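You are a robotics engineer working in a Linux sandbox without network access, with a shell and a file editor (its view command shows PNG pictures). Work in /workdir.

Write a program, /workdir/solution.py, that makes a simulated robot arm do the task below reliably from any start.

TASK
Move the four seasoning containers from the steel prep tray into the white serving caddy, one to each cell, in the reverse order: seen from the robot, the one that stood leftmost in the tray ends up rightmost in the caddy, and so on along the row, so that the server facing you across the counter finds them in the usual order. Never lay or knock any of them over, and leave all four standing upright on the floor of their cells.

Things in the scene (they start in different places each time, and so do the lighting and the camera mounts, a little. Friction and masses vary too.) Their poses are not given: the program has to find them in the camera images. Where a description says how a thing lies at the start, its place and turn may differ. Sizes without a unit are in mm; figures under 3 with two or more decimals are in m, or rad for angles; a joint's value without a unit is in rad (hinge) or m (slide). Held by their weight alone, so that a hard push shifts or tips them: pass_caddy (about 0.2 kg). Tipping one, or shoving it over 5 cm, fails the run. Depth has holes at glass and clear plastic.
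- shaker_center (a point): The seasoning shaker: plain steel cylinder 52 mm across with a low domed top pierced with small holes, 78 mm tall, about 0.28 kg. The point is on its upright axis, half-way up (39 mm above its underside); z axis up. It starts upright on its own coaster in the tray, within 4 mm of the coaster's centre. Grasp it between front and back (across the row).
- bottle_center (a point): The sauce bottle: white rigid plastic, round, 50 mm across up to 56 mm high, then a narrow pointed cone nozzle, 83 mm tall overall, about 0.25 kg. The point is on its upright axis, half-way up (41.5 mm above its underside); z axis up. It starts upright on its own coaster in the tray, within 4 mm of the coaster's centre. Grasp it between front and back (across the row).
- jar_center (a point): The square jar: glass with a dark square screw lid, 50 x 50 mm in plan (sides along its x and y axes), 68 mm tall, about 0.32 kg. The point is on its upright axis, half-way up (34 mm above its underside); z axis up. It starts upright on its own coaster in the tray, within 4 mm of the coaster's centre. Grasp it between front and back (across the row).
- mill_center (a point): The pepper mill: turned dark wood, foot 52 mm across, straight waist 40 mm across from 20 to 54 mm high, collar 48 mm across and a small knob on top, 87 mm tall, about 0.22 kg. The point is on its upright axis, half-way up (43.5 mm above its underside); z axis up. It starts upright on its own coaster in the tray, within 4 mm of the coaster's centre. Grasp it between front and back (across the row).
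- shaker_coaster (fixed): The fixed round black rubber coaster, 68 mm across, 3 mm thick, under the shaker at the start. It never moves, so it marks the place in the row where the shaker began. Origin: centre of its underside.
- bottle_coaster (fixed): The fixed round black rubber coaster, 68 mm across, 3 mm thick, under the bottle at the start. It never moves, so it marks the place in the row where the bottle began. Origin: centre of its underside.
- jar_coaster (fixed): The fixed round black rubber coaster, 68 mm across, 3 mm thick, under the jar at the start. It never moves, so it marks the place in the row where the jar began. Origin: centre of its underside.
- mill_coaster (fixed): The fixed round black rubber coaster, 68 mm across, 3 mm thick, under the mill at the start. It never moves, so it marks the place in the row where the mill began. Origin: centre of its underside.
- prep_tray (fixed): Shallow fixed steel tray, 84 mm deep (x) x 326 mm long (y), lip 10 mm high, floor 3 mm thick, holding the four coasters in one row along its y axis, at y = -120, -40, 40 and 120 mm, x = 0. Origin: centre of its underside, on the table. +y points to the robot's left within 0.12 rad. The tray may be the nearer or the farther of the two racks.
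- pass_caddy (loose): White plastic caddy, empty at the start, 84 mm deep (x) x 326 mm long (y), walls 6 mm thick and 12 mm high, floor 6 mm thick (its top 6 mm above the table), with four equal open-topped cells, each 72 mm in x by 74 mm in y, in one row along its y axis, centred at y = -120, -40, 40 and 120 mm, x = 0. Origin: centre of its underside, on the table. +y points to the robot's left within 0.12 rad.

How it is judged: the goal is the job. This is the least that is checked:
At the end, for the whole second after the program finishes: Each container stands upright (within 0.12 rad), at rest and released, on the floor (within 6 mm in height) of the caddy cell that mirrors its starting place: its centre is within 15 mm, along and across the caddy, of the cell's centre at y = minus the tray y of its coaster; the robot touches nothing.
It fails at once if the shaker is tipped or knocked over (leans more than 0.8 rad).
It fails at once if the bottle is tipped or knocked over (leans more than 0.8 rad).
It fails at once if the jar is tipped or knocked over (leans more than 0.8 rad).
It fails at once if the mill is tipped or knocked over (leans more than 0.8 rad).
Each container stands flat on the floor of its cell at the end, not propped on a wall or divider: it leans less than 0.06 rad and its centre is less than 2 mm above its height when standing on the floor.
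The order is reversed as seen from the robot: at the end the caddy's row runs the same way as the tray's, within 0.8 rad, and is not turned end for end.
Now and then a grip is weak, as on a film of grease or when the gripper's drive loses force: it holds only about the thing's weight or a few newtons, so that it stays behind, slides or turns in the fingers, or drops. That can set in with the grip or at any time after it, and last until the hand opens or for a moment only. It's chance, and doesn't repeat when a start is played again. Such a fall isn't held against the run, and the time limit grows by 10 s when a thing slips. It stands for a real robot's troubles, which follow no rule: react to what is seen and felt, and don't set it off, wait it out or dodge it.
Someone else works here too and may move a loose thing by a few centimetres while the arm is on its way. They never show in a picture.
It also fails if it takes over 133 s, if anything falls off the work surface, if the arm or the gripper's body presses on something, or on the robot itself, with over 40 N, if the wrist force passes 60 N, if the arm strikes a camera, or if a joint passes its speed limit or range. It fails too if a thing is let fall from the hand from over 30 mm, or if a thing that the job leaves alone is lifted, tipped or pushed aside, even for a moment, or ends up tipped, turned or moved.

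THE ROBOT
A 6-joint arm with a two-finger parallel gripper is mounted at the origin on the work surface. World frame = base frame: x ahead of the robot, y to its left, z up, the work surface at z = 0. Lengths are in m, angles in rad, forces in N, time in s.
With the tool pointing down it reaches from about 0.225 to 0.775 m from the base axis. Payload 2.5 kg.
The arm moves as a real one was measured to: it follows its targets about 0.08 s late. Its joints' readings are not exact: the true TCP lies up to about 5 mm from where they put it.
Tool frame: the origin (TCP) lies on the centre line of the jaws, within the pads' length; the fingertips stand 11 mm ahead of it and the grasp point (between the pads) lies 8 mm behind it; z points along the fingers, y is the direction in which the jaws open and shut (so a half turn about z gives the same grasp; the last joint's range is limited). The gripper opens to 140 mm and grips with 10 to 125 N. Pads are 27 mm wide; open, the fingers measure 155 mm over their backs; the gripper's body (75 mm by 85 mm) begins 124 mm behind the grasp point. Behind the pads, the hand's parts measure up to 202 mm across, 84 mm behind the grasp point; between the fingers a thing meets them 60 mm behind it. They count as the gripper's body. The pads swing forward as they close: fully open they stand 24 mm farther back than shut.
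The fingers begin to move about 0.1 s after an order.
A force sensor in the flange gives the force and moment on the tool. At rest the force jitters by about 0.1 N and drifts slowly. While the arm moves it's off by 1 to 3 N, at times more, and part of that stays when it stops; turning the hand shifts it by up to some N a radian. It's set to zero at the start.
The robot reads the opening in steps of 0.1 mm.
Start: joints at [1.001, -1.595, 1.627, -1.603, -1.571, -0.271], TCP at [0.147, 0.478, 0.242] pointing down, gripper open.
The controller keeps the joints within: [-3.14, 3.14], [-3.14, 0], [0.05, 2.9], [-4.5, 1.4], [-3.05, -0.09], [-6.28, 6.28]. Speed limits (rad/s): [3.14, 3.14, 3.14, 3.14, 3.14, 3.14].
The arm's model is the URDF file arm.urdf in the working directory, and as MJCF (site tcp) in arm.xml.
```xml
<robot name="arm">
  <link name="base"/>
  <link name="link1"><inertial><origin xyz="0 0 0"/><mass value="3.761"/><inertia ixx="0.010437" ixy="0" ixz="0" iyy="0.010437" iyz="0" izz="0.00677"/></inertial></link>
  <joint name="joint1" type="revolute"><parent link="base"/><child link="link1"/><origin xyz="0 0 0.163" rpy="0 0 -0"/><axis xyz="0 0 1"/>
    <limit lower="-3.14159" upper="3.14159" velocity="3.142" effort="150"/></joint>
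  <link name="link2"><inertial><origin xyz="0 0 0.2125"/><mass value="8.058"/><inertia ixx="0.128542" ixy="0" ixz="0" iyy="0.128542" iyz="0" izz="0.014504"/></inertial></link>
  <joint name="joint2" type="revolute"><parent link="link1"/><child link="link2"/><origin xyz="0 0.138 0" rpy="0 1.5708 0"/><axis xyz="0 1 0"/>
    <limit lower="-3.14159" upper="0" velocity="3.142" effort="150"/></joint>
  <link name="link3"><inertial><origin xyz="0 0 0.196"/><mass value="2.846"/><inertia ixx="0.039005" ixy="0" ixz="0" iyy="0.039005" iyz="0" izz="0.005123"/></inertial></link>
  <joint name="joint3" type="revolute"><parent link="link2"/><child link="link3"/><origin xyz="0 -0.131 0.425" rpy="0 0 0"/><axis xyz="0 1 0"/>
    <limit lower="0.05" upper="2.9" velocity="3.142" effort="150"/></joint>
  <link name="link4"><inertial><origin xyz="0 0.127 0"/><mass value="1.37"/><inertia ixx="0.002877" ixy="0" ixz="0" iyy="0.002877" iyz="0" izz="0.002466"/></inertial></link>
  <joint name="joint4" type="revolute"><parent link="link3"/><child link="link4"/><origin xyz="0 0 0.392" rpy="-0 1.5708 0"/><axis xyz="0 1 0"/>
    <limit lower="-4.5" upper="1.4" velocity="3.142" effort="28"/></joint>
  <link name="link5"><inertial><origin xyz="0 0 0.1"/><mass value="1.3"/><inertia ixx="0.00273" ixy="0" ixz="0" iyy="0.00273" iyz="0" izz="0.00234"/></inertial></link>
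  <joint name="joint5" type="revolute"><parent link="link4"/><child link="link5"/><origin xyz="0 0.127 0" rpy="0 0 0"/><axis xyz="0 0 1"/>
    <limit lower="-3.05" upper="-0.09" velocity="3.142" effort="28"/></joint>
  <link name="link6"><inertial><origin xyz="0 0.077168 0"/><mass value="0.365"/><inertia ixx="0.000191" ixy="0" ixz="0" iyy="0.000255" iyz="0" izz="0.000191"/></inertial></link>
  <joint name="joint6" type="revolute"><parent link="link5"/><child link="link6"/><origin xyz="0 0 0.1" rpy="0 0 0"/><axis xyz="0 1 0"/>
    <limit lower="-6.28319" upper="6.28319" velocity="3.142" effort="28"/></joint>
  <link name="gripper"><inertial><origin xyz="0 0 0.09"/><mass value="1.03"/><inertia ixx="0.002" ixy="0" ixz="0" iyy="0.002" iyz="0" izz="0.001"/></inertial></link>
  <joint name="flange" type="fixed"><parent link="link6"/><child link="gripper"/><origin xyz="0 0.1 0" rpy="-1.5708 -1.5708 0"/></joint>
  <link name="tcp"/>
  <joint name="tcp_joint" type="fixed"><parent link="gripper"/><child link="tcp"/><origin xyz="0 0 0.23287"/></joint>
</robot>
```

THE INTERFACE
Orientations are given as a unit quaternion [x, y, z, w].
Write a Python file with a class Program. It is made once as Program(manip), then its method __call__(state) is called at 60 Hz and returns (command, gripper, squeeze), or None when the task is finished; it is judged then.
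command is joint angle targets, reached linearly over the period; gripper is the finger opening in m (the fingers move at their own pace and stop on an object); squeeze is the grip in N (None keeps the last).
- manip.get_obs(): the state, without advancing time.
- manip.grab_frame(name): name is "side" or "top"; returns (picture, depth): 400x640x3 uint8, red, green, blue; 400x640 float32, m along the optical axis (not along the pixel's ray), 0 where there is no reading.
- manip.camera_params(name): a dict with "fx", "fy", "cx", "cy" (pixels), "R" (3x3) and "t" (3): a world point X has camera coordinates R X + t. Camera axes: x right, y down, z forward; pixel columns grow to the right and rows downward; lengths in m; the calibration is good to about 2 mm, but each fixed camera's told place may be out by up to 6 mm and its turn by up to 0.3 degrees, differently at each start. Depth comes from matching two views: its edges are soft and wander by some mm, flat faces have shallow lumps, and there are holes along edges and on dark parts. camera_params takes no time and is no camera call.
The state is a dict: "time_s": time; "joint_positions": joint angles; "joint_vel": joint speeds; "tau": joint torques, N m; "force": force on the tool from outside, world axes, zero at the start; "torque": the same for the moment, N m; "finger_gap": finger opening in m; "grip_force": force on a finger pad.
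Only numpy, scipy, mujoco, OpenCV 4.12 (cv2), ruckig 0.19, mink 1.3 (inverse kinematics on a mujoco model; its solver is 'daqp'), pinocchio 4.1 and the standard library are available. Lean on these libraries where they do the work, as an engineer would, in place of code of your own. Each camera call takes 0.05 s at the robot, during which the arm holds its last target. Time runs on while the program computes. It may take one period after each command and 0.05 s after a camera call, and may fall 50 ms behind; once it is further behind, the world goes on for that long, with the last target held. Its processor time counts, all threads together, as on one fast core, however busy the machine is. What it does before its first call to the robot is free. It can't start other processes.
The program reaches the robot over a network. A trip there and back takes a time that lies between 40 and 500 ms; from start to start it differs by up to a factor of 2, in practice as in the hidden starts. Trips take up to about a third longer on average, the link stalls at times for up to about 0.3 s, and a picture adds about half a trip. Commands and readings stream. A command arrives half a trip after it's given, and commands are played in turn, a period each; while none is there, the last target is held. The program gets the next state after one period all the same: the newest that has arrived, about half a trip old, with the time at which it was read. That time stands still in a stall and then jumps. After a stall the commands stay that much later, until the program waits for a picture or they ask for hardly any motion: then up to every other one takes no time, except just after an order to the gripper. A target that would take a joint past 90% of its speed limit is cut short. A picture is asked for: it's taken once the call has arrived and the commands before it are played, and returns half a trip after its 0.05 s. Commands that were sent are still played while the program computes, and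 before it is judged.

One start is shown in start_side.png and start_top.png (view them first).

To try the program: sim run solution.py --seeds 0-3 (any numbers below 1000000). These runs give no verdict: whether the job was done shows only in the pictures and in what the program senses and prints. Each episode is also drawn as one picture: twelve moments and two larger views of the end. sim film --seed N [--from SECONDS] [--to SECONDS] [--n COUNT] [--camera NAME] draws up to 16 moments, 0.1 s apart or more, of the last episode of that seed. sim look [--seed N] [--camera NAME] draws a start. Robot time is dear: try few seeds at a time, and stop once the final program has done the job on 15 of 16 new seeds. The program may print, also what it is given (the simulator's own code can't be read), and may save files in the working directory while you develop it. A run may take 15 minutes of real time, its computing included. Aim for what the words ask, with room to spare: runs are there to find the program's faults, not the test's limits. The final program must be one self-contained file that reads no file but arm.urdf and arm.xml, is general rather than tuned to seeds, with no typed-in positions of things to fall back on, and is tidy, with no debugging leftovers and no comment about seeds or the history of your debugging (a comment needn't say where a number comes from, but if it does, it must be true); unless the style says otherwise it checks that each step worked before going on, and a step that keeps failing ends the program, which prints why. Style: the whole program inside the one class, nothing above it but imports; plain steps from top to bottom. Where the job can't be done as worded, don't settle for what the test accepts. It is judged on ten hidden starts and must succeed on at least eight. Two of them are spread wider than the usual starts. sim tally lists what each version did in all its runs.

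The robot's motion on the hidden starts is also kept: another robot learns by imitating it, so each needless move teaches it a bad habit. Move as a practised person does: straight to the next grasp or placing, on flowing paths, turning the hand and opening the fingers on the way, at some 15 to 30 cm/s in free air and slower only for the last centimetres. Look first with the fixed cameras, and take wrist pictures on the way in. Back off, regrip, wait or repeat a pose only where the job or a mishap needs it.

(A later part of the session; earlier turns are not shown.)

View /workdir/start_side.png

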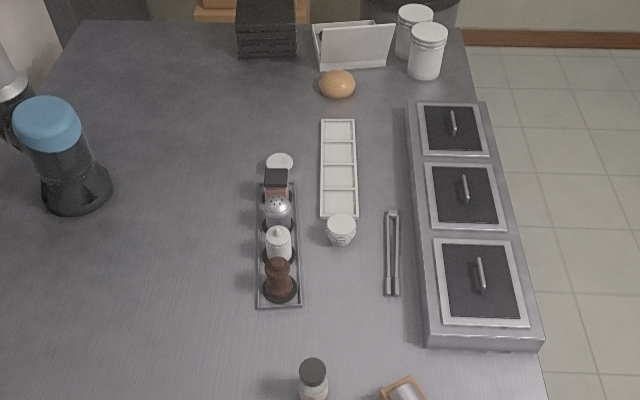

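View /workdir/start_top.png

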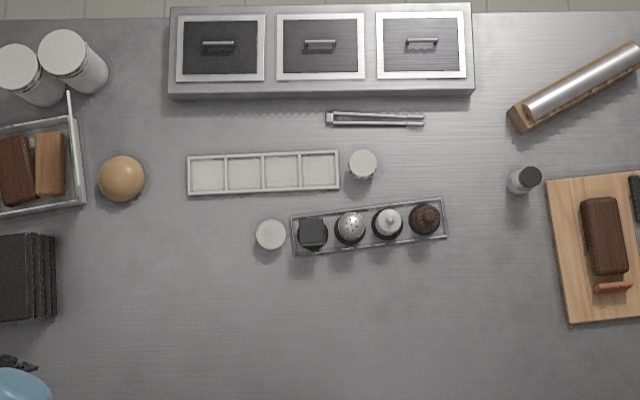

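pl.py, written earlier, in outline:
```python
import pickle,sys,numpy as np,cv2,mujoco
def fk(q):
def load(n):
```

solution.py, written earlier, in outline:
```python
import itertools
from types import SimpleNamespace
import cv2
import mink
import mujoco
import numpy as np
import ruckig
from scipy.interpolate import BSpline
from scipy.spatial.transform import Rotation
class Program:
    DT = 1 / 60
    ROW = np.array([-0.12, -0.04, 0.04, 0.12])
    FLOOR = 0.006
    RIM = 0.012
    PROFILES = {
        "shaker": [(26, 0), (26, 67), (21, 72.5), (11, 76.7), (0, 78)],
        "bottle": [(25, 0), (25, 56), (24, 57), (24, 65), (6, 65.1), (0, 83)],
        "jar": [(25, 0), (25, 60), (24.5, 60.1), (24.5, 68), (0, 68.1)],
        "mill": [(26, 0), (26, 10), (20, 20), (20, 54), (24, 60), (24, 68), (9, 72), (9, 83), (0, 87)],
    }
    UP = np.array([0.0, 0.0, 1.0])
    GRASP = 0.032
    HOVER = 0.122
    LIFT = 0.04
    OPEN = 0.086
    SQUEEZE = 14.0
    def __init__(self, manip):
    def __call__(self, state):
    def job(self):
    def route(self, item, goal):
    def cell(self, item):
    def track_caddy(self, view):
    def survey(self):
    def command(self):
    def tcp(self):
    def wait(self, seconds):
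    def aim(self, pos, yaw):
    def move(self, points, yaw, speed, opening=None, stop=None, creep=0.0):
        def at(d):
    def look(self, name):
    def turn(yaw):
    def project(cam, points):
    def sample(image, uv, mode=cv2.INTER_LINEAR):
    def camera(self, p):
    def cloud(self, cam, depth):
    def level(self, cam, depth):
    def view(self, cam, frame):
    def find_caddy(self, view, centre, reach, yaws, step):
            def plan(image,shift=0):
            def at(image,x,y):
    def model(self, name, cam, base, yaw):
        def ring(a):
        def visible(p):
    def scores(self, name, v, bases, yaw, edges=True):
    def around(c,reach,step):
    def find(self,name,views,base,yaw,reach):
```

```bash
cd /workdir; cp solution.py v2.py; cat > solution.py <<'E'
import itertools
from types import SimpleNamespace

import cv2
import mink
import mujoco
import numpy as np
from scipy.interpolate import BSpline
from scipy.spatial import cKDTree
from scipy.spatial.transform import Rotation


class Program:
    """Moves the four seasoning containers from the tray to the caddy, in reverse order.

    The tray is emptied from the robot's right and the caddy filled from its left. That
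    keeps a low way open between the rows and keeps the container being handled in
    plain view of the side camera. Steps that move are generators, one command a period.
    A container's place is that of the centre of its underside, its "base".
    """

    DT = 1 / 60
    UP = np.array([0.0, 0.0, 1.0])
    ROW = np.array([-0.12, -0.04, 0.04, 0.12])  # coasters and cells along their racks
    FLOOR = 0.006  # height of the coasters' tops and of the cells' floors
    RIM = 0.012  # height of the caddy's walls
    PROFILES = {  # (radius or half side, height) in mm, from the foot up
        "shaker": [(26, 0), (26, 67), (21, 72.5), (11, 76.7), (0, 78)],
        "bottle": [(25, 0), (25, 56), (24, 57), (24, 65), (6, 65.1), (0, 83)],
        "jar": [(25, 0), (25, 60), (24.5, 60.1), (24.5, 68), (0, 68.1)],
        "mill": [(26, 0), (26, 10), (20, 20), (20, 54), (24, 60), (24, 68), (9, 72), (9, 83), (0, 87)],
    }
    GRASP = 0.032  # TCP above a container's base
    HOVER = 0.125  # TCP height at which the fingertips clear all containers
    LIFT = 0.072  # a container that slides down the pads still clears the walls
    OPEN = 0.088
    SHUT = 0.036  # narrower than the bodies, too wide to snatch a knob or a nozzle
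    SQUEEZE = 14.0  # several times the weight, yet gives way when pressed on a floor
    SEEN = 0.36  # least depth fit that counts as an upright container
    TRIES = 5

    def __init__(self, manip):
        cv2.setNumThreads(1)
        self.manip = manip
        self.arm = mink.Configuration(mujoco.MjModel.from_xml_path("arm.xml"))
        self.task = mink.FrameTask("tcp", "site", position_cost=1.0, orientation_cost=0.5)
        self.steps = self.job()

    def __call__(self, state):
        self.state = state
        try:
            return next(self.steps, None)
        except RuntimeError as reason:
            print(f"Stopping: {reason}.")
            return None

    # ------------------------------------------------------------------ the job

    def job(self):
        self.take_over_arm()
        self.survey()
        while waiting := [item for item in self.items if not item.placed]:
            item = waiting[0]
            item.tries += 1
            if item.tries > self.TRIES:
                raise RuntimeError(f"the {item.name} is not in its cell after {self.TRIES} tries")
            if (yield from self.pick(item)) and (yield from self.carry(item)):
                yield from self.place(item)
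            if all(item.placed for item in self.items):
                yield from self.inspect()
        print("All four containers stand in their cells.")

    def take_over_arm(self):
        self.arm.update(np.array(self.state["joint_positions"]))
        pose = self.arm.get_transform_frame_to_world("tcp", "site")
        jaws = pose.rotation().as_matrix()[:, 1]
        heading = np.arctan2(jaws[1], jaws[0])
        self.half_turns = np.pi * round(heading / np.pi)
        self.pos, self.yaw = pose.translation().copy(), heading - self.half_turns
        self.opening = self.state["finger_gap"]
        self.offset = np.zeros(3)  # the hand as the cameras see it, less the hand as commanded
        self.offset_weight = 1.0

    def survey(self):
        """Finds the row, the caddy and the clutter, and makes the two cameras agree."""
        for _ in range(self.TRIES):
            self.cameras = {name: self.camera(name) for name in ("top", "side")}
            views = top, side = self.look("top"), self.look("side")
            for view in views:
                self.level(view)
            row = self.find_row(top)
            if row is None:
                continue
            rough = self.find_caddy([top], row.centres.mean(0), 0.0, (0.28, 0.28), 0.22, 0.002)
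            fits = [self.find_caddy([v], rough.centre, rough.yaw, (0.024, 0.024), 0.02, 0.001) for v in views]
            if fits[0].score > 0.5 and fits[1].score > 0.35:
                break
        else:
            raise RuntimeError("the row of containers and the empty caddy cannot be made out")
        self.caddy = fits[1]
        middle = (fits[0].centre + fits[1].centre) / 2
        centres = row.centres + middle - fits[0].centre
        for view, fit in zip(views, fits):
            view.camera.centre[:2] += middle - fit.centre
        self.caddy.centre = middle
        self.items = []
        for name, centre, slot in zip(row.names, centres, self.ROW):
            item = SimpleNamespace(name=name, slot=slot, yaw=row.yaw, placed=False, lost=False, tries=0)
            fit = self.find(item, views, np.r_[centre, self.FLOOR], (0.008, 0.008, 0), turn=0.15)
            item.base, item.yaw = fit.base, fit.yaw
            self.items.append(item)
        self.clutter = self.find_clutter(top, centres)

    def pick(self, item):
        """Goes to the container, checks where it is now, and grips it."""
        just_found = item.lost
        if item.lost:
            yield from self.search(item)
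        yield from self.travel(item.base[:2] - self.offset[:2], self.grasp_yaw(item))
        side = self.look("side")
        fit = self.find(item, [side], item.base, (0.044, 0.044, 0), avoid=True)
        self.note("hover", item, fit, item.base)
        if not just_found:
            if fit.depth < self.SEEN:
                return self.mishap(item, "is not where it was", lost=True)
            shifted = np.linalg.norm(fit.base - item.base) > 0.007
            item.base = fit.base if shifted else (fit.base + item.base) / 2

        grasp = item.base + self.GRASP * self.UP - self.offset
        if (yield from self.descend(grasp, self.grasp_yaw(item), 0.2, self.pressed(10))):
            return self.mishap(item, "was in the fingers' way", lost=True)
        self.opening = self.SHUT
        yield self.command()
        self.track_caddy(side)
        firm = yield from self.wait(1.2, lambda: self.state["grip_force"] > 0.7 * self.SQUEEZE)
        yield from self.wait(0.05)
        self.gripped_gap = self.state["finger_gap"]
        if not firm or not 0.043 < self.gripped_gap < 0.058:
            yield from self.release()
            return self.mishap(item, "was not gripped properly", lost=firm or self.gripped_gap < 0.043)
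        return True

    def carry(self, item):
        """Lifts the container straight up and brings it round the others to above its cell."""
        start, goal = self.pos, self.cell(item) + (self.GRASP + self.LIFT) * self.UP - self.offset
        way = self.route(item, item.base[:2], self.cell(item)[:2]) - self.offset[:2]
        rise = [np.r_[start[:2], goal[2] - drop] for drop in (0.03, 0.0)]
        points = rise + [np.r_[p, goal[2]] for p in way] + [goal]
        if (yield from self.move(points, self.caddy.yaw, 0.22, self.dropped)):
            return (yield from self.let_go(item))
        return True

    def place(self, item):
        """Lowers the container until it is felt to stand, releases it and checks where it is."""
        hover = self.pos
        for _ in range(self.TRIES):
            side = self.look("side")
            if self.dropped():
                return (yield from self.let_go(item))
            self.track_caddy(side)
            item.yaw = self.yaw
            sag = self.measure_sag(item, side)
            goal = self.cell(item) + self.GRASP * self.UP - self.offset
            touched = self.pressed(6)
            yield from self.descend(goal - 0.005 * self.UP, self.caddy.yaw, 0.13,
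                                    lambda: touched() or self.dropped(), creep=0.012 + sag)
            print("   contact", round((self.pos[2] - goal[2]) * 1000, 1), "sag", round(sag * 1000, 1)) #DBG
            if self.dropped():
                return (yield from self.let_go(item))
            if self.pos[2] < goal[2] + sag + 0.008:
                break
            print(f"The {item.name} touched down early.")
            yield from self.move([np.r_[self.pos[:2], hover[2]]], self.yaw, 0.15)
        else:
            raise RuntimeError(f"the {item.name} cannot be lowered into its cell")

        yield from self.release()
        item.yaw = self.yaw
        fit = self.find(item, [self.look("side")], self.cell(item), (0.02, 0.02, 0))
        self.note("released", item, fit, self.cell(item))
        item.base = fit.base
        if fit.depth < self.SEEN or self.off_centre(item, fit.base) > 0.0085:
            return self.mishap(item, "does not stand clear in its cell", lost=True)
        self.learn_offset(fit.base, 2.0)
        item.placed = True

    def inspect(self):
        """Lifts the hand clear and looks over the whole caddy."""
        yield from self.move([np.r_[self.pos[:2], self.HOVER + 0.04]], self.yaw, 0.25)
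        views = [self.look("side"), self.look("top")]
        self.track_caddy(*views)
        for item in self.items:
            fit = self.find(item, views, self.cell(item), (0.016, 0.016, 0))
            self.note("final", item, fit, self.cell(item))
            if fit.depth < 0.25 or self.off_centre(item, fit.base) > 0.012:
                item.base, item.placed = fit.base, False
                self.mishap(item, "seems to have been disturbed", lost=True)

    # ------------------------------------------------------------------ mishaps

    def mishap(self, item, what, lost):
        print(f"The {item.name} {what} ({self.state['time_s']:.1f} s).")
        item.lost = lost
        return False

    def dropped(self):
        return self.state["finger_gap"] < self.gripped_gap - 0.006

    def pressed(self, newtons):
        """A test for an upward force on the hand, over what it feels now."""
        rest = self.state["force"][2]
        return lambda: self.state["force"][2] - rest > newtons

    def let_go(self, item):
        """Opens the empty hand after a slip; a container that left its place must be sought."""
        yield from self.release()
        below = (self.pos + self.offset)[:2]
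        if np.linalg.norm(below - item.base[:2]) < 0.04:
            return self.mishap(item, "stayed behind", lost=False)
        item.base = np.r_[below, self.FLOOR]
        return self.mishap(item, "slipped out of the hand", lost=True)

    def search(self, item):
        """Takes the arm out of the top camera's way and finds the container again."""
        x, y = item.base[:2]
        yield from self.travel(np.array([0.75 * x, y + 0.22]), self.yaw, self.HOVER + 0.09)
        for _ in range(self.TRIES):
            views = [self.look("side"), self.look("top")]
            self.track_caddy(*views)
            rough = self.find(item, views[1:], item.base, (0.14, 0.14, 0), avoid=True)
            fit = self.find(item, views, rough.base, (0.008, 0.008, 0.006), turn=np.pi / 4)
            self.note("search", item, rough, item.base)
            self.note("search", item, fit, item.base)
            if rough.depth > self.SEEN:
                item.base, item.yaw, item.lost = np.maximum(fit.base, [-1, -1, 0]), fit.yaw, False
                return
        raise RuntimeError(f"the {item.name} is not to be seen standing upright")

    # ------------------------------------------------------------------ planning

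    def cell(self, item):
        return np.r_[self.caddy.centre, self.FLOOR] - item.slot * self.turn(self.caddy.yaw)[:, 1]

    def off_centre(self, item, base):
        return np.abs((base - self.cell(item)) @ self.turn(self.caddy.yaw))[:2].max()

    def room(self, item, points):
        """Distance in plan from each point to the clutter and to the other containers."""
        room = self.clutter.query(points)[0]
        for other in self.items:
            if other is not item:
                centre = (self.cell(other) if other.placed else other.base)[:2]
                radius = 0.03 if other.name == "jar" else 0.026
                room = np.minimum(room, np.linalg.norm(points - centre, axis=-1) - radius)
        return room

    def grasp_yaw(self, item):
        """Across the row, unless something stands where a finger would go."""
        turns = np.arange(-1, 2) * np.pi / 2 if item.name == "jar" else np.arange(-6, 7) * np.pi / 12
        yaws = item.yaw + turns
        finger = np.array([[s * x, y, 0] for s in (-1, 1) for x in (0.048, 0.056) for y in (-0.014, 0.014)])
        room = np.array([self.room(item, (item.base + finger @ self.turn(a).T)[:, :2]).min() for a in yaws])
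        return yaws[np.argmax(np.minimum(room, 0.008) - 0.002 * np.abs(turns))]

    def route(self, item, start, goal):
        """Waypoints on the shortest of a family of curves that keeps well clear of things."""
        pulls = np.array(list(itertools.product(np.linspace(-0.15, 0.15, 7), (-0.06, 0, 0.06))))
        controls = np.array([[start, start + p, goal + q, goal] for p in pulls for q in pulls])
        paths = BSpline([0] * 4 + [1] * 4, controls, 3, axis=1)(np.linspace(0, 1, 25))
        length = np.linalg.norm(np.diff(paths, axis=1), axis=2).sum(1)
        room = self.room(item, paths)
        cost = length + 10 * np.maximum(0, 0.048 - room.min(1)) + 2 * np.maximum(0, 0.07 - room).mean(1)
        best = cost.argmin()
        print("   route", length[best].round(3), room[best].min().round(3)) #DBG
        if room[best].min() < min(0.034, room[best, 0] - 0.002):
            raise RuntimeError(f"there is no clear way to carry the {item.name}")
        return paths[best, 4:-1:4]

    def measure_sag(self, item, side):
        """How far the held container has slid down the pads."""
        nominal = self.pos + self.offset - self.GRASP * self.UP
        fit = self.find(item, [side], nominal - 0.024 * self.UP, (0.012, 0.002, 0.028))
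        self.note("held", item, fit, nominal)
        if fit.depth < self.SEEN:
            return 0.05
        self.learn_offset(fit.base, 1.0)
        return max(0.0, nominal[2] - fit.base[2])

    def learn_offset(self, base, weight):
        """The jaws centre what they grip, so its x shows where the cameras see the hand."""
        self.offset_weight += weight
        self.offset[0] += weight / self.offset_weight * (base - self.pos - self.offset)[0]

    # ------------------------------------------------------------------ motion

    def command(self):
        return self.arm.q.copy(), self.opening, self.SQUEEZE

    def wait(self, seconds, until=lambda: False):
        for _ in range(round(seconds / self.DT)):
            yield self.command()
            if until():
                return True
        return False

    def release(self):
        self.opening = self.OPEN
        if not (yield from self.wait(2.0, lambda: self.state["finger_gap"] > self.OPEN - 0.02)):
            raise RuntimeError("the fingers do not open")

    def travel(self, xy, yaw, height=HOVER):
        """Takes the empty hand up out of the row and over to a point above another place."""
        self.opening = self.OPEN
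        goal, crest = np.r_[xy, height], height + 0.02
        if self.pos[2] < self.HOVER:
            points = [np.r_[self.pos[:2], max(self.HOVER - 0.01, self.pos[2] + 0.005)], np.r_[self.pos[:2], crest]]
        else:
            points, crest = [], max(crest, self.pos[2] - 0.03)
        yield from self.move(points + [np.r_[xy, crest], goal], yaw, 0.3)

    def descend(self, goal, yaw, speed, stop, creep=0.0):
        """Lines up above the goal as the hand starts down, and comes in vertically."""
        points = [np.r_[goal[:2], self.pos[2] - drop] for drop in (0.002, 0.012)] + [goal]
        return (yield from self.move(points, yaw, speed, stop, creep, turning=(0.0, 0.3)))

    def move(self, points, yaw, speed, stop=lambda: False, creep=0.0, turning=(0.2, 0.9)):
        """Follows a spline from where the hand is, slowing in bends and over the last `creep`.

        The hand turns over the given share of the way. True if `stop` ended the move.
        """
        points = np.array([self.pos, *points])
        degree = min(3, len(points) - 1)
        knots = np.r_[np.zeros(degree), np.linspace(0, 1, len(points) - degree + 1), np.ones(degree)]
        curve = BSpline(knots, points, degree)(np.linspace(0, 1, 400))
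        arc = np.r_[0, np.linalg.norm(np.diff(curve, axis=0), axis=1).cumsum()]
        s = np.linspace(0, arc[-1], 150)
        curve = np.array([np.interp(s, arc, axis) for axis in curve.T])

        bend = np.linalg.norm(np.gradient(np.gradient(curve, s, axis=1), s, axis=1), axis=0)
        cap = np.minimum(speed ** 2, 1.2 / (bend + 1e-6))
        cap[s > s[-1] - creep] = 0.015 ** 2
        cap[[0, -1]] = 0
        v = np.sqrt((cap + 2 * 0.8 * np.abs(s[:, None] - s)).min(1))
        t = np.r_[0, (2 * s[1] / (v[1:] + v[:-1])).cumsum()]
        plan = np.interp(np.arange(-6, t[-1] / self.DT + 8) * self.DT, t, s)
        plan = np.convolve(plan, np.ones(8) / 8, "valid")

        first_yaw = self.yaw

        def command_at(distance):
            u = np.interp(distance / s[-1], turning, (0, 1))
            return self.aim(np.array([np.interp(distance, s, axis) for axis in curve]),
                            first_yaw + (yaw - first_yaw) * u * u * (3 - 2 * u))

        for before, distance in zip(np.r_[0, plan], plan):
            yield command_at(distance)
            if stop():
                for braking in np.arange(distance - before, 0, -2.5 * self.DT ** 2)[1:].cumsum():
                    yield command_at(distance + braking)
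                return True
        return False

    def aim(self, pos, yaw):
        """The command that puts the TCP at `pos`, pointing down, jaws shutting along `yaw`."""
        self.pos, self.yaw = pos, yaw
        jaws = self.turn(yaw + self.half_turns)[:, 0]
        rotation = mink.SO3.from_matrix(np.c_[np.cross(self.UP, jaws), jaws, -self.UP])
        self.task.set_target(mink.SE3.from_rotation_and_translation(rotation, pos))
        for _ in range(2):
            velocity = mink.solve_ik(self.arm, [self.task], self.DT, "daqp", damping=1e-6)
            self.arm.integrate_inplace(velocity, self.DT)
        if np.linalg.norm(self.task.compute_error(self.arm)) > 0.005:
            raise RuntimeError("the way leads out of the arm's reach")
        return self.command()

    @staticmethod
    def turn(yaw):
        return Rotation.from_rotvec([0, 0, yaw]).as_matrix()

    # ------------------------------------------------------------------ cameras

    def camera(self, name):
        p = self.manip.camera_params(name)
        R, K = np.array(p["R"]), np.array([[p["fx"], 0, p["cx"]], [0, p["fy"], p["cy"]], [0, 0, 1]])
        v, u = np.mgrid[:400, :640]
        rays = np.dstack([u, v, np.ones_like(u)]) @ np.linalg.inv(K).T
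        return SimpleNamespace(R=R, K=K, centre=-R.T @ p["t"], rays=rays.astype(np.float32))

    def look(self, name):
        rgb, depth = self.manip.grab_frame(name)
        self.state = self.manip.get_obs()
        tone = cv2.GaussianBlur(cv2.log(rgb.astype(np.float32) + 20), (0, 0), 0.6)
        return SimpleNamespace(camera=self.cameras[name], rgb=rgb, depth=depth, tone=tone)

    @staticmethod
    def cloud(view):
        camera = view.camera
        return cv2.transform(camera.rays * view.depth[..., None], np.c_[camera.R.T, camera.centre])

    @staticmethod
    def project(camera, points):
        p = (points - camera.centre) @ (camera.K @ camera.R).T
        return (p[..., :2] / p[..., 2:]).astype(np.float32), p[..., 2]

    def level(self, view):
        """Corrects a camera's tilt and height so that it sees the counter at z = 0."""
        camera, p = view.camera, self.cloud(view)[::3, ::3].reshape(-1, 3)
        p = p[(np.abs(p[:, 2]) < 0.025) & (np.hypot(p[:, 0], p[:, 1]) < 0.8)]
        A = np.c_[p[:, :2] - camera.centre[:2], np.ones(len(p))]
        keep = np.ones(len(p), bool)
        for band in (0.01, 0.006, 0.005, 0.005):
            plane = np.linalg.lstsq(A[keep], p[keep, 2], rcond=None)[0]
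            keep = np.abs(A @ plane - p[:, 2]) < band
        camera.R = camera.R @ Rotation.from_rotvec([plane[1], -plane[0], 0]).as_matrix()
        camera.centre[2] -= plane[2]

    # ------------------------------------------------------------------ finding things

    def find_row(self, top):
        """Four tall blobs in line at the coasters' spacing, named by colour and height."""
        p = self.cloud(top)
        tall = ((p[..., 2] > 0.06) & (p[..., 2] < 0.11)).astype(np.uint8)
        count, labels, stats, _ = cv2.connectedComponentsWithStats(cv2.medianBlur(tall, 3))
        blobs = [np.nonzero(labels == i) for i in range(1, count) if 100 < stats[i, cv2.CC_STAT_AREA] < 1200]
        blobs.sort(key=lambda blob: p[blob][:, 1].mean())
        xy = np.array([p[blob][:, :2].mean(0) for blob in blobs])
        rows = []
        for four in map(list, itertools.combinations(range(len(blobs)), 4)):
            spread = xy[four] - xy[four].mean(0)
            along = self.ROW @ spread / np.linalg.norm(self.ROW @ spread)
            rows.append((np.abs(spread - np.outer(self.ROW, along)).max(), four, np.arctan2(-along[0], along[1])))
        error, four, yaw = min(rows, default=(np.inf, None, None))
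        if error > 0.02:
            return None

        colour = np.array([np.median(top.rgb[blobs[i]], axis=0) for i in four]) + 1
        height = np.array([np.percentile(p[blobs[i]][:, 2], 90) for i in four])
        red, light = (colour[:, 0] - colour[:, 2]) / colour.sum(1), np.log(colour.sum(1))
        clues = {"mill": red / 0.01, "shaker": height / 0.003, "bottle": light / 0.15, "jar": -light / 0.15}
        names = max(itertools.permutations(clues), key=lambda order: sum(clues[n][i] for i, n in enumerate(order)))
        return SimpleNamespace(names=names, centres=xy[four].astype(float), yaw=yaw)

    def find_clutter(self, top, centres):
        """Plan points of all else that stands up; a wide hole in the depth is a clear cup."""
        camera, p = top.camera, self.cloud(top)
        solid = cv2.erode(((p[..., 2] > 0.035) & (top.depth > 0)).astype(np.uint8), np.ones((3, 3)))
        clear = cv2.morphologyEx((top.depth == 0).astype(np.uint8), cv2.MORPH_OPEN, np.ones((9, 9)))
        rays = camera.rays[::2, ::2][clear[::2, ::2] > 0] @ camera.R
        lids = camera.centre + rays * (0.055 - camera.centre[2]) / rays[:, 2:]
        points = np.vstack([p[::2, ::2][solid[::2, ::2] > 0], lids])[:, :2]
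        return cKDTree(points[cKDTree(centres).query(points)[0] > 0.05])

    def track_caddy(self, side, top=None):
        """Follows the caddy if it was moved; a move must be borne out by both cameras."""
        old = self.caddy
        views = [side] if top is None else [side, top]
        best = self.find_caddy(views, old.centre, old.yaw, (0.06, 0.06), 0.2, 0.002)
        moved = np.linalg.norm(best.centre - old.centre) + 0.12 * abs(best.yaw - old.yaw) > 0.005
        if moved and top is None:
            return self.track_caddy(side, self.look("top"))
        print("   caddy", len(views), round(best.score, 2), ((best.centre - old.centre) * 1000).round(1), round(best.yaw - old.yaw, 3)) #DBG
        if moved:
            best, stay = (self.find_caddy(views, c.centre, c.yaw, (r, r), 0.012, 0.001)
                          for c, r in ((best, 0.004), (old, 0.001)))
            print("     best/stay", round(best.score, 2), round(stay.score, 2)) #DBG
            if best.score > 1.2 * stay.score:
                print(f"The caddy has been moved by {1000 * np.linalg.norm(best.centre - old.centre):.0f} mm.")
                self.caddy = best

    def find_caddy(self, views, centre, yaw, reach, turn, step):
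        """Matches the walls' edges in plan views. Wall tops are lighter than the cells' borders."""
        def px(length):
            return round(length / step)

        size, margin = 2 * np.array([px(r) for r in reach]) + 1, np.array([px(0.045), px(0.166)])
        plan_size = tuple(int(n) for n in (size + 2 * margin)[::-1])

        def at(image, x, y):
            i, j = margin + [px(x), px(y)]
            return image[i:i + size[0], j:j + size[1]]

        layers = [(v.camera, v.tone[..., 1].copy(), ((self.cloud(v)[..., 2] < 0.035) | (v.depth == 0)).astype(np.float32))
                  for v in views]
        best = SimpleNamespace(score=-np.inf)
        yaw_step = 0.02 if step > 0.001 else 0.004
        for angle in yaw + np.arange(-turn, turn + 1e-6, yaw_step):
            axes = self.turn(angle)[:, :2]
            corner = np.r_[centre, self.RIM] - axes @ (size // 2 + margin) * step
            score = 0
            for camera, tone, unhidden in layers:
                def plan(image, shift=0):
                    H = camera.K @ camera.R @ np.c_[step * axes[:, ::-1], corner + shift - camera.centre]
                    return cv2.warpPerspective(image, H, plan_size, flags=cv2.INTER_LINEAR | cv2.WARP_INVERSE_MAP)

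                mask, run = plan(unhidden), px(0.066) | 1
                gx, gy = (plan(tone, 0.001 * axis) - plan(tone, -0.001 * axis) for axis in axes.T)
                gx = cv2.blur(mask * gx / (np.abs(gx) + 0.03), (run, 1))
                gy = cv2.blur(mask * gy / (np.abs(gy) + 0.03), (1, run))
                for sign in (-1, 1):
                    score += 0.5 * np.abs(at(gy, 0, sign * 0.163))
                    for y in self.ROW:
                        score += sign * (at(gx, sign * 0.036, y) + at(gy, 0, y + sign * 0.037))
                        score += 0.5 * np.abs(at(gx, sign * 0.042, y))
            score /= 21 * len(views)
            if score.max() > best.score:
                peak = np.unravel_index(score.argmax(), score.shape) + margin
                best = SimpleNamespace(score=float(score.max()), centre=(corner + axes @ peak * step)[:2], yaw=angle)
        return best

    def find(self, item, views, base, reach, turn=0.0, avoid=False):
        """Fits an upright container near `base`: by depth at first, then by its edges."""
        bases = self.grid(base, reach, 0.004)
        depth = sum(self.match(item.name, view, bases, item.yaw, edges=False)[0] for view in views)
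        if avoid:
            depth[self.room(item, bases[:, :2]) < 0.012] = 0
        rough = bases[depth.argmax()]
        fine = self.grid(rough, np.minimum(reach, 0.007), 0.001 if reach[2] == 0 else 0.0015)
        fine = fine[(np.abs(fine - base) <= np.add(reach, 0.001) * [2, 2, 1]).all(1)]
        fits = []
        steps = round(turn / 0.075) if item.name == "jar" else 0
        for yaw in item.yaw + 0.075 * np.arange(-steps, steps + 1):
            depth, edge = np.array([self.match(item.name, view, fine, yaw) for view in views]).transpose(1, 0, 2)
            score = (0.3 * depth + edge).mean(0)
            i = score.argmax()
            fits.append(SimpleNamespace(score=score[i], base=fine[i], yaw=yaw, depth=depth.max()))
        return max(fits, key=lambda fit: fit.score)

    @staticmethod
    def grid(centre, reach, step):
        axes = [np.arange(-round(r / step), round(r / step) + 1) * step for r in reach]
        return centre + np.stack(np.meshgrid(*axes), axis=-1).reshape(-1, 3)

    def match(self, name, view, bases, yaw, edges=True):
        """How well depth and edges agree with the container standing at each of `bases`."""
        camera, middle = view.camera, bases.mean(0)
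        surface, outline, tangents = self.shape(name, camera.centre - middle, yaw)
        pixels, expected = self.project(camera, bases[:, None] + surface)
        measured = cv2.remap(view.depth, pixels, None, cv2.INTER_NEAREST)
        unknown = measured < expected - 0.03  # a hole, or hidden behind something
        depth = np.where(unknown, 0.28, np.exp(-((measured - expected) / 0.01) ** 2)).mean(1)
        if not edges:
            return depth, None
        along = self.project(camera, middle + outline + 0.001 * tangents)[0] - self.project(camera, middle + outline)[0]
        across = 0.7 * along[:, ::-1] * np.float32([1, -1]) / np.linalg.norm(along, axis=1, keepdims=True)
        pixels, expected = self.project(camera, bases[:, None] + outline)
        sides = [cv2.remap(view.tone, pixels + d, None, cv2.INTER_LINEAR) for d in (across, -across)]
        contrast = np.linalg.norm(sides[0] - sides[1], axis=-1)
        measured = cv2.remap(view.depth, pixels, None, cv2.INTER_NEAREST)
        hidden = (measured > 0) & (measured < expected - 0.06)
        return depth, np.where(hidden, 0.35, contrast / (contrast + 0.3)).mean(1)

    def shape(self, name, eye, yaw):
        """Surface points, edge points and edge directions of a container, as seen from `eye`."""
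        profile, R = np.array(self.PROFILES[name]) / 1000, self.turn(yaw)
        eye = eye @ R / np.linalg.norm(eye)
        square = name == "jar"
        norm = np.inf if square else 2

        def ring(angles):
            points = np.stack([np.cos(angles), np.sin(angles), 0 * angles], axis=-1)
            return points / np.linalg.norm(points, norm, axis=-1, keepdims=True)

        def visible(points):
            sight = points[:, None] + np.arange(0.004, 0.09, 0.003)[:, None] * eye
            radius = np.interp(sight[..., 2], profile[:, 1], profile[:, 0], right=0)
            return (np.linalg.norm(sight[..., :2], norm, axis=-1) > radius - 0.0007).all(1)

        around = (np.arange(32) + 0.5) * np.pi / 16
        flanks = (np.arange(4) + 0.5) * np.pi / 2 if square else np.arctan2(eye[1], eye[0]) + np.array([1, -1]) * np.pi / 2
        surface, outline, tangents = [], [], []
        for (r0, z0), (r1, z1) in zip(profile, profile[1:]):
            count = max(1, round(np.hypot(r1 - r0, z1 - z0) / 0.005))
            for share in (np.arange(count) + 0.5) / count:
                r, z = r0 + share * (r1 - r0), z0 + share * (z1 - z0)
                if not square or z > 0.058:  # of the jar only the lid gives depth
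                    surface.append(r * ring(np.linspace(0, 2 * np.pi, max(3, int(r / 0.0012)), False)) + z * self.UP)
                if r0 == r1:
                    outline.append(r * ring(flanks) + z * self.UP)
                    tangents.append(np.tile(self.UP, (len(flanks), 1)))
            for z in (z0, z1):
                if r0 == r1 > 0.015 and (z == 0 or z == z1 > 0.061):  # the rims of foot and top
                    outline.append(r0 * ring(around) + z * self.UP)
                    tangents.append(ring(around + 0.01) - ring(around))
        surface, outline, tangents = map(np.vstack, (surface, outline, tangents))
        shown = visible(outline)
        return surface[visible(surface)] @ R.T, outline[shown] @ R.T, tangents[shown] @ R.T

    def note(self, what, item, fit, ref): #DBG
        print(f"{self.state['time_s']:5.1f}", what, item.name, ((fit.base - ref) * 1000).round(1), "d %.2f s %.2f yaw %.2f off %.1f" % (fit.depth, fit.score, fit.yaw, self.offset[0] * 1000)) #DBG
E
sed -i 's/^\(\s*self.note(.*\)$/\1 #DBG/' solution.py
cat > off.py <<'E'
from pl import *
from solution import Program
import time,glob
class M:
    def __init__(s,L): s.L=L; s.q=[]
    def camera_params(s,n): return s.L['cam'][n]
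    def grab_frame(s,n): s.f=s.q.pop(0); assert s.f[0]==n; return s.f[3]
    def get_obs(s): return s.f[2]
def setup(n):
    L=load(n); mm=M(L); p=Program(mm); mm.q=list(L['frames'][:2]); p.state=L['st'][0][0]; p.take_over_arm(); t=time.time(); p.survey(); p.ts=time.time()-t
    return L,mm,p
if __name__=='__main__':
  for n in ('198841','514927','298387','280472','332994','503977'):
    L,mm,p=setup(n); F=L['frames'][2:]
    print('==',n,p.ts,[(i.name,round(i.yaw,2),round(p.grasp_yaw(i),2)) for i in p.items],p.clutter.n)
    for k,it in enumerate(p.items):
        mm.q=F[5*k:5*k+5]; V=[p.look(f[0]) for f in list(mm.q)]
        t=time.time(); f=p.find(it,[V[0]],it.base,(.044,.044,0),avoid=True);t1=time.time()-t; p.note('hover',it,f,it.base)
        t=time.time(); p.route(it,it.base[:2],p.cell(it)[:2]); t2=time.time()-t
        t=time.time(); p.track_caddy(V[2],V[3]); t3=time.time()-t
        p.pos=fk(F[5*k+2][2]['joint_positions']); it.yaw=p.caddy.yaw
        t=time.time(); p.measure_sag(it,V[2]); t4=time.time()-t
        p.pos=fk(F[5*k+4][2]['joint_positions'])
        f=p.find(it,[V[4]],p.cell(it),(.02,.02,0)); p.note('rel',it,f,p.pos+p.offset-[0,0,.032]); p.learn_offset(f.base,2); it.placed=True
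    print(t1,t2,t3,t4)
    mm.q=F[20:22]; V=[p.look(f[0]) for f in list(mm.q)]; p.track_caddy(*V)
    for it in p.items: p.note('final',it,p.find(it,V,p.cell(it),(.016,.016,0)),p.cell(it))
E
OMP_NUM_THREADS=1 python3 off.py
```

```text
== 198841 0.5772361755371094 [('bottle', np.float64(0.1), np.float64(0.1)), ('shaker', np.float64(0.1), np.float64(0.1)), ('mill', np.float64(0.1), np.float64(0.1)), ('jar', np.float64(0.18), np.float64(0.18))] 9739
  8.9 hover bottle [0. 0. 0.] d 0.63 s 0.89 yaw 0.10 off 0.0
   route 0.342 0.05
   caddy 2 0.51 [0. 0.] -0.0
  8.9 held bottle [ 0.5 -1.5  0. ] d 0.56 s 0.60 yaw -0.02 off 0.0
  8.9 rel bottle [-0.4 -1.1  1. ] d 0.64 s 0.62 yaw -0.02 off 0.3
 15.6 hover shaker [0. 1. 0.] d 0.71 s 0.72 yaw 0.10 off 0.1
   route 0.215 0.052
   caddy 2 0.42 [0. 0.] -0.0
 15.6 held shaker [ 3.   1.5 -1. ] d 0.61 s 0.61 yaw -0.02 off 0.1
 15.6 rel shaker [-1.9 -0.1  0.7] d 0.72 s 0.68 yaw -0.02 off 0.7
 21.9 hover mill [-2.  0.  0.] d 0.64 s 0.58 yaw 0.10 off 0.1
   route 0.18 0.051
   caddy 2 0.44 [0. 0.] -0.0
 21.9 held mill [-2.   1.5  1.5] d 0.54 s 0.67 yaw -0.02 off 0.1
 21.9 rel mill [2.3 0.9 1. ] d 0.63 s 0.76 yaw -0.02 off -0.1
 28.6 hover jar [1. 1. 0.] d 0.67 s 0.72 yaw 0.18 off 0.3
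   route 0.281 0.052
   caddy 2 0.38 [0. 0.] -0.0
 28.6 held jar [-1.5  1.5 -4. ] d 0.64 s 0.58 yaw -0.02 off 0.3
 28.6 rel jar [-4.8  0.8  0.4] d 0.51 s 0.58 yaw -0.02 off 0.2
0.00958251953125 0.0163114070892334 0.06163978576660156 0.008008956909179688
   caddy 2 0.42 [0. 0.] -0.0
 29.7 final bottle [0. 2. 0.] d 0.51 s 0.48 yaw -0.02 off -0.5
 29.7 final shaker [-2.  0.  0.] d 0.59 s 0.53 yaw -0.02 off -0.5
 29.7 final mill [0. 1. 0.] d 0.52 s 0.57 yaw -0.02 off -0.5
 29.7 final jar [-4.  3.  0.] d 0.63 s 0.58 yaw -0.02 off -0.5
== 514927 0.44655799865722656 [('jar', np.float64(0.08), np.float64(0.08)), ('shaker', np.float64(0.0), np.float64(0.0)), ('mill', np.float64(0.0), np.float64(0.0)), ('bottle', np.float64(0.0), np.float64(0.0))] 9902
  8.6 hover jar [-1.  0.  0.] d 0.64 s 0.77 yaw 0.08 off 0.0
   route 0.332 0.051
   caddy 2 0.38 [0. 0.] -0.0
  8.6 held jar [ 3.5 -1.5  0. ] d 0.68 s 0.75 yaw 0.03 off 0.0
  8.6 rel jar [ 0.7 -3.3  2.1] d 0.59 s 0.74 yaw 0.03 off 1.7
 15.2 hover shaker [0. 1. 0.] d 0.61 s 0.77 yaw 0.00 off 2.1
   route 0.194 0.05
   caddy 2 0.34 [0. 0.] -0.0
 15.2 held shaker [-1.  -1.5  0.5] d 0.63 s 0.68 yaw 0.03 off 2.1
 15.2 rel shaker [-0.6 -0.3  1.6] d 0.60 s 0.70 yaw 0.03 off 1.9
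 21.4 hover mill [0. 0. 0.] d 0.63 s 0.67 yaw 0.00 off 1.7
   route 0.143 0.054
   caddy 2 0.31 [0. 0.] -0.0
 21.4 held mill [-2.5  0.   1.5] d 0.55 s 0.76 yaw 0.03 off 1.7
 21.4 rel mill [0.1 0.7 2. ] d 0.59 s 0.77 yaw 0.03 off 1.4
 28.2 hover bottle [-1.  0.  0.] d 0.54 s 0.70 yaw 0.00 off 1.4
   route 0.256 0.052
   caddy 2 0.29 [0. 0.] -0.0
 28.2 held bottle [-1.5  1.5 -3. ] d 0.66 s 0.82 yaw 0.03 off 1.4
 28.2 rel bottle [-0.4 -2.3  1.9] d 0.66 s 0.68 yaw 0.03 off 1.3
0.017076492309570312 0.0189211368560791 0.06330132484436035 0.011818647384643555
   caddy 2 0.32 [0. 0.] -0.0
 29.4 final jar [-1.  0.  0.] d 0.70 s 0.58 yaw 0.03 off 1.2
 29.4 final shaker [ 3. -2.  0.] d 0.51 s 0.56 yaw 0.03 off 1.2
 29.4 final mill [3. 0. 0.] d 0.54 s 0.55 yaw 0.03 off 1.2
 29.4 final bottle [ 1. -2.  0.] d 0.61 s 0.54 yaw 0.03 off 1.2
== 298387 0.4438612461090088 [('shaker', np.float64(0.02), np.float64(0.02)), ('mill', np.float64(0.02), np.float64(0.02)), ('bottle', np.float64(0.02), np.float64(0.02)), ('jar', np.float64(0.1), np.float64(0.1))] 10670
  9.0 hover shaker [0. 1. 0.] d 0.67 s 0.77 yaw 0.02 off 0.0
   route 0.298 0.048
   caddy 2 0.51 [0. 0.] -0.0
  9.0 held shaker [ 0.   1.5 -1.5] d 0.65 s 0.66 yaw -0.08 off 0.0
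  9.0 rel shaker [ 1.3 -0.6  1.4] d 0.68 s 0.66 yaw -0.08 off 0.0
 15.4 hover mill [-1. -2.  0.] d 0.68 s 0.62 yaw 0.02 off 0.6
   route 0.179 0.054
   caddy 2 0.41 [0. 0.] -0.0
 15.4 held mill [1.5 1.5 0. ] d 0.59 s 0.75 yaw -0.08 off 0.6
 15.4 rel mill [0.3 3.4 1.5] d 0.71 s 0.77 yaw -0.08 off 0.9
 21.7 hover bottle [1. 0. 0.] d 0.63 s 0.86 yaw 0.02 off 1.0
   route 0.172 0.051
   caddy 2 0.44 [0. 0.] -0.0
 21.7 held bottle [-1.5  1.5 -1. ] d 0.63 s 0.76 yaw -0.08 off 1.0
 21.7 rel bottle [-1.2  0.5  1.1] d 0.59 s 0.66 yaw -0.08 off 0.8
 28.6 hover jar [0. 0. 0.] d 0.72 s 0.76 yaw 0.10 off 0.6
   route 0.302 0.051
   caddy 2 0.37 [0. 0.] -0.0
 28.6 held jar [-2.   1.5 -1.5] d 0.68 s 0.63 yaw -0.08 off 0.6
 28.6 rel jar [-0.7  2.5  1.5] d 0.61 s 0.58 yaw -0.08 off 0.4
0.010279655456542969 0.014173746109008789 0.06274533271789551 0.00728154182434082
   caddy 2 0.43 [0. 0.] -0.0
 29.8 final shaker [2. 1. 0.] d 0.52 s 0.59 yaw -0.08 off 0.3
 29.8 final mill [-2.  1.  0.] d 0.54 s 0.67 yaw -0.08 off 0.3
 29.8 final bottle [ 1. -2.  0.] d 0.46 s 0.52 yaw -0.08 off 0.3
 29.8 final jar [2. 1. 0.] d 0.58 s 0.51 yaw -0.08 off 0.3
== 280472 0.40674281120300293 [('mill', np.float64(-0.12), np.float64(-0.12)), ('jar', np.float64(-0.04), np.float64(-0.04)), ('bottle', np.float64(-0.12), np.float64(-0.12)), ('shaker', np.float64(-0.12), np.float64(-0.12))] 10163
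 10.0 hover mill [ 1. -1.  0.] d 0.67 s 0.55 yaw -0.12 off 0.0
   route 0.462 0.035
   caddy 2 0.45 [0. 0.] -0.0
 10.0 held mill [-1.5  1.5 -1. ] d 0.61 s 0.65 yaw -0.08 off 0.0
 10.0 rel mill [0.8 0.4 1.7] d 0.64 s 0.72 yaw -0.08 off -0.7
 17.2 hover jar [-1.  1.  0.] d 0.64 s 0.71 yaw -0.04 off -0.3
   route 0.299 0.049
   caddy 2 0.29 [0. 0.] -0.0
 17.2 held jar [-2.5 -1.5  0. ] d 0.70 s 0.58 yaw -0.08 off -0.3
 17.2 rel jar [-0.3 -0.6  1.7] d 0.59 s 0.60 yaw -0.08 off -0.8
 23.7 hover bottle [1. 0. 0.] d 0.60 s 0.85 yaw -0.12 off -0.9
   route 0.173 0.05
   caddy 2 0.33 [0. 0.] -0.0
 23.7 held bottle [-3.   0.  -1.5] d 0.62 s 0.63 yaw -0.08 off -0.9
 23.7 rel bottle [-0.9 -1.7  1.9] d 0.77 s 0.55 yaw -0.08 off -1.3
 30.0 hover shaker [1. 3. 0.] d 0.68 s 0.66 yaw -0.12 off -1.5
   route 0.164 0.05
   caddy 2 0.29 [0. 0.] -0.0
 30.0 held shaker [-4.  -1.5 -2.5] d 0.68 s 0.62 yaw -0.08 off -1.5
 30.0 rel shaker [-1.1 -2.6  2.1] d 0.66 s 0.62 yaw -0.08 off -1.8
0.023922204971313477 0.027014493942260742 0.12186026573181152 0.017702579498291016
   caddy 2 0.4 [0. 0.] -0.0
 31.1 final mill [ 3. -1.  0.] d 0.59 s 0.61 yaw -0.08 off -2.0
 31.1 final jar [ 1. -2.  0.] d 0.61 s 0.56 yaw -0.08 off -2.0
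 31.1 final bottle [ 1. -3.  0.] d 0.60 s 0.49 yaw -0.08 off -2.0
 31.1 final shaker [ 3. -4.  0.] d 0.74 s 0.51 yaw -0.08 off -2.0
== 332994 0.692302942276001 [('jar', np.float64(0.06), np.float64(0.06)), ('bottle', np.float64(0.06), np.float64(0.06)), ('shaker', np.float64(0.06), np.float64(0.06)), ('mill', np.float64(0.06), np.float64(0.06))] 9297
 10.0 hover jar [ 1. -1.  0.] d 0.62 s 0.80 yaw 0.06 off 0.0
   route 0.479 0.044
   caddy 2 0.56 [0. 0.] -0.0
 10.0 held jar [-6.  -1.5  0. ] d 0.62 s 0.73 yaw 0.05 off 0.0
 10.0 rel jar [-4.1 -1.   1. ] d 0.35 s 0.48 yaw 0.05 off -3.0
 17.5 hover bottle [0. 0. 0.] d 0.70 s 0.79 yaw 0.06 off -5.1
   route 0.329 0.05
   caddy 2 0.51 [0. 0.] -0.0
 17.5 held bottle [ 1.5  0.  -4. ] d 0.59 s 0.74 yaw 0.05 off -5.1
 17.5 rel bottle [ 3.8  0.  -2. ] d 0.60 s 0.69 yaw 0.05 off -4.8
 23.9 hover shaker [0. 2. 0.] d 0.63 s 0.81 yaw 0.06 off -3.7
   route 0.181 0.054
   caddy 2 0.42 [0. 0.] -0.0
 23.9 held shaker [-2.   1.5  0.5] d 0.61 s 0.69 yaw 0.05 off -3.7
 23.9 rel shaker [ 1.  -0.   1.1] d 0.53 s 0.70 yaw 0.05 off -3.9
 29.9 hover mill [0. 1. 0.] d 0.63 s 0.75 yaw 0.06 off -3.7
   route 0.139 0.05
   caddy 2 0.38 [0. 0.] -0.0
 29.9 held mill [0.  1.5 0.5] d 0.54 s 0.82 yaw 0.05 off -3.7
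 29.9 rel mill [1.1 1.  1.5] d 0.61 s 0.79 yaw 0.05 off -3.7
0.029790401458740234 0.0199129581451416 0.11430168151855469 0.014961004257202148
   caddy 2 0.45 [0. 0.] -0.0
 31.0 final jar [6. 0. 0.] d 0.57 s 0.61 yaw 0.05 off -3.6
 31.0 final bottle [1. 0. 0.] d 0.44 s 0.52 yaw 0.05 off -3.6
 31.0 final shaker [4. 1. 0.] d 0.49 s 0.62 yaw 0.05 off -3.6
 31.0 final mill [0. 1. 0.] d 0.65 s 0.60 yaw 0.05 off -3.6
== 503977 0.4498879909515381 [('shaker', np.float64(-0.03), np.float64(-0.03)), ('bottle', np.float64(-0.03), np.float64(-0.03)), ('mill', np.float64(-0.03), np.float64(-0.03)), ('jar', np.float64(-0.03), np.float64(-0.03))] 9894
  9.2 hover shaker [0. 4. 0.] d 0.58 s 0.71 yaw -0.03 off 0.0
   route 0.364 0.043
   caddy 2 0.47 [0. 0.] -0.0
  9.2 held shaker [-1.  -1.5 -2.5] d 0.51 s 0.61 yaw -0.04 off 0.0
  9.2 rel shaker [-1.2 -1.2  1.4] d 0.58 s 0.52 yaw -0.04 off -0.5
 16.1 hover bottle [0. 2. 0.] d 0.64 s 0.87 yaw -0.03 off -1.1
   route 0.217 0.054
   caddy 2 0.33 [0. 0.] -0.0
 16.1 held bottle [-1.   1.5 -3. ] d 0.64 s 0.63 yaw -0.04 off -1.1
 16.1 rel bottle [-0.4 -3.2  1.6] d 0.70 s 0.44 yaw -0.04 off -1.3
 22.3 hover mill [3. 3. 0.] d 0.59 s 0.62 yaw -0.03 off -1.4
   route 0.117 0.049
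   caddy 2 0.29 [0. 0.] -0.0
 22.3 held mill [-2.5  1.5  0. ] d 0.59 s 0.72 yaw -0.04 off -1.4
 22.3 rel mill [-1.8  0.8  2.2] d 0.66 s 0.79 yaw -0.04 off -1.7
 28.6 hover jar [0. 1. 0.] d 0.64 s 0.78 yaw -0.03 off -2.1
   route 0.214 0.049
   caddy 2 0.35 [0. 0.] -0.0
 28.6 held jar [-2.   1.5  1.5] d 0.63 s 0.57 yaw -0.04 off -2.1
 28.6 rel jar [2.1 4.8 1.8] d 0.52 s 0.59 yaw -0.04 off -2.3
0.015040159225463867 0.02001810073852539 0.11127686500549316 0.01196432113647461
   caddy 2 0.4 [0. 0.] -0.0
 29.7 final shaker [ 0. -4.  0.] d 0.60 s 0.46 yaw -0.04 off -1.9
 29.7 final bottle [ 1. -1.  0.] d 0.53 s 0.48 yaw -0.04 off -1.9
 29.7 final mill [ 2. -3.  0.] d 0.45 s 0.55 yaw -0.04 off -1.9
 29.7 final jar [ 3. 11.  0.] d 0.52 s 0.51 yaw -0.04 off -1.9
```

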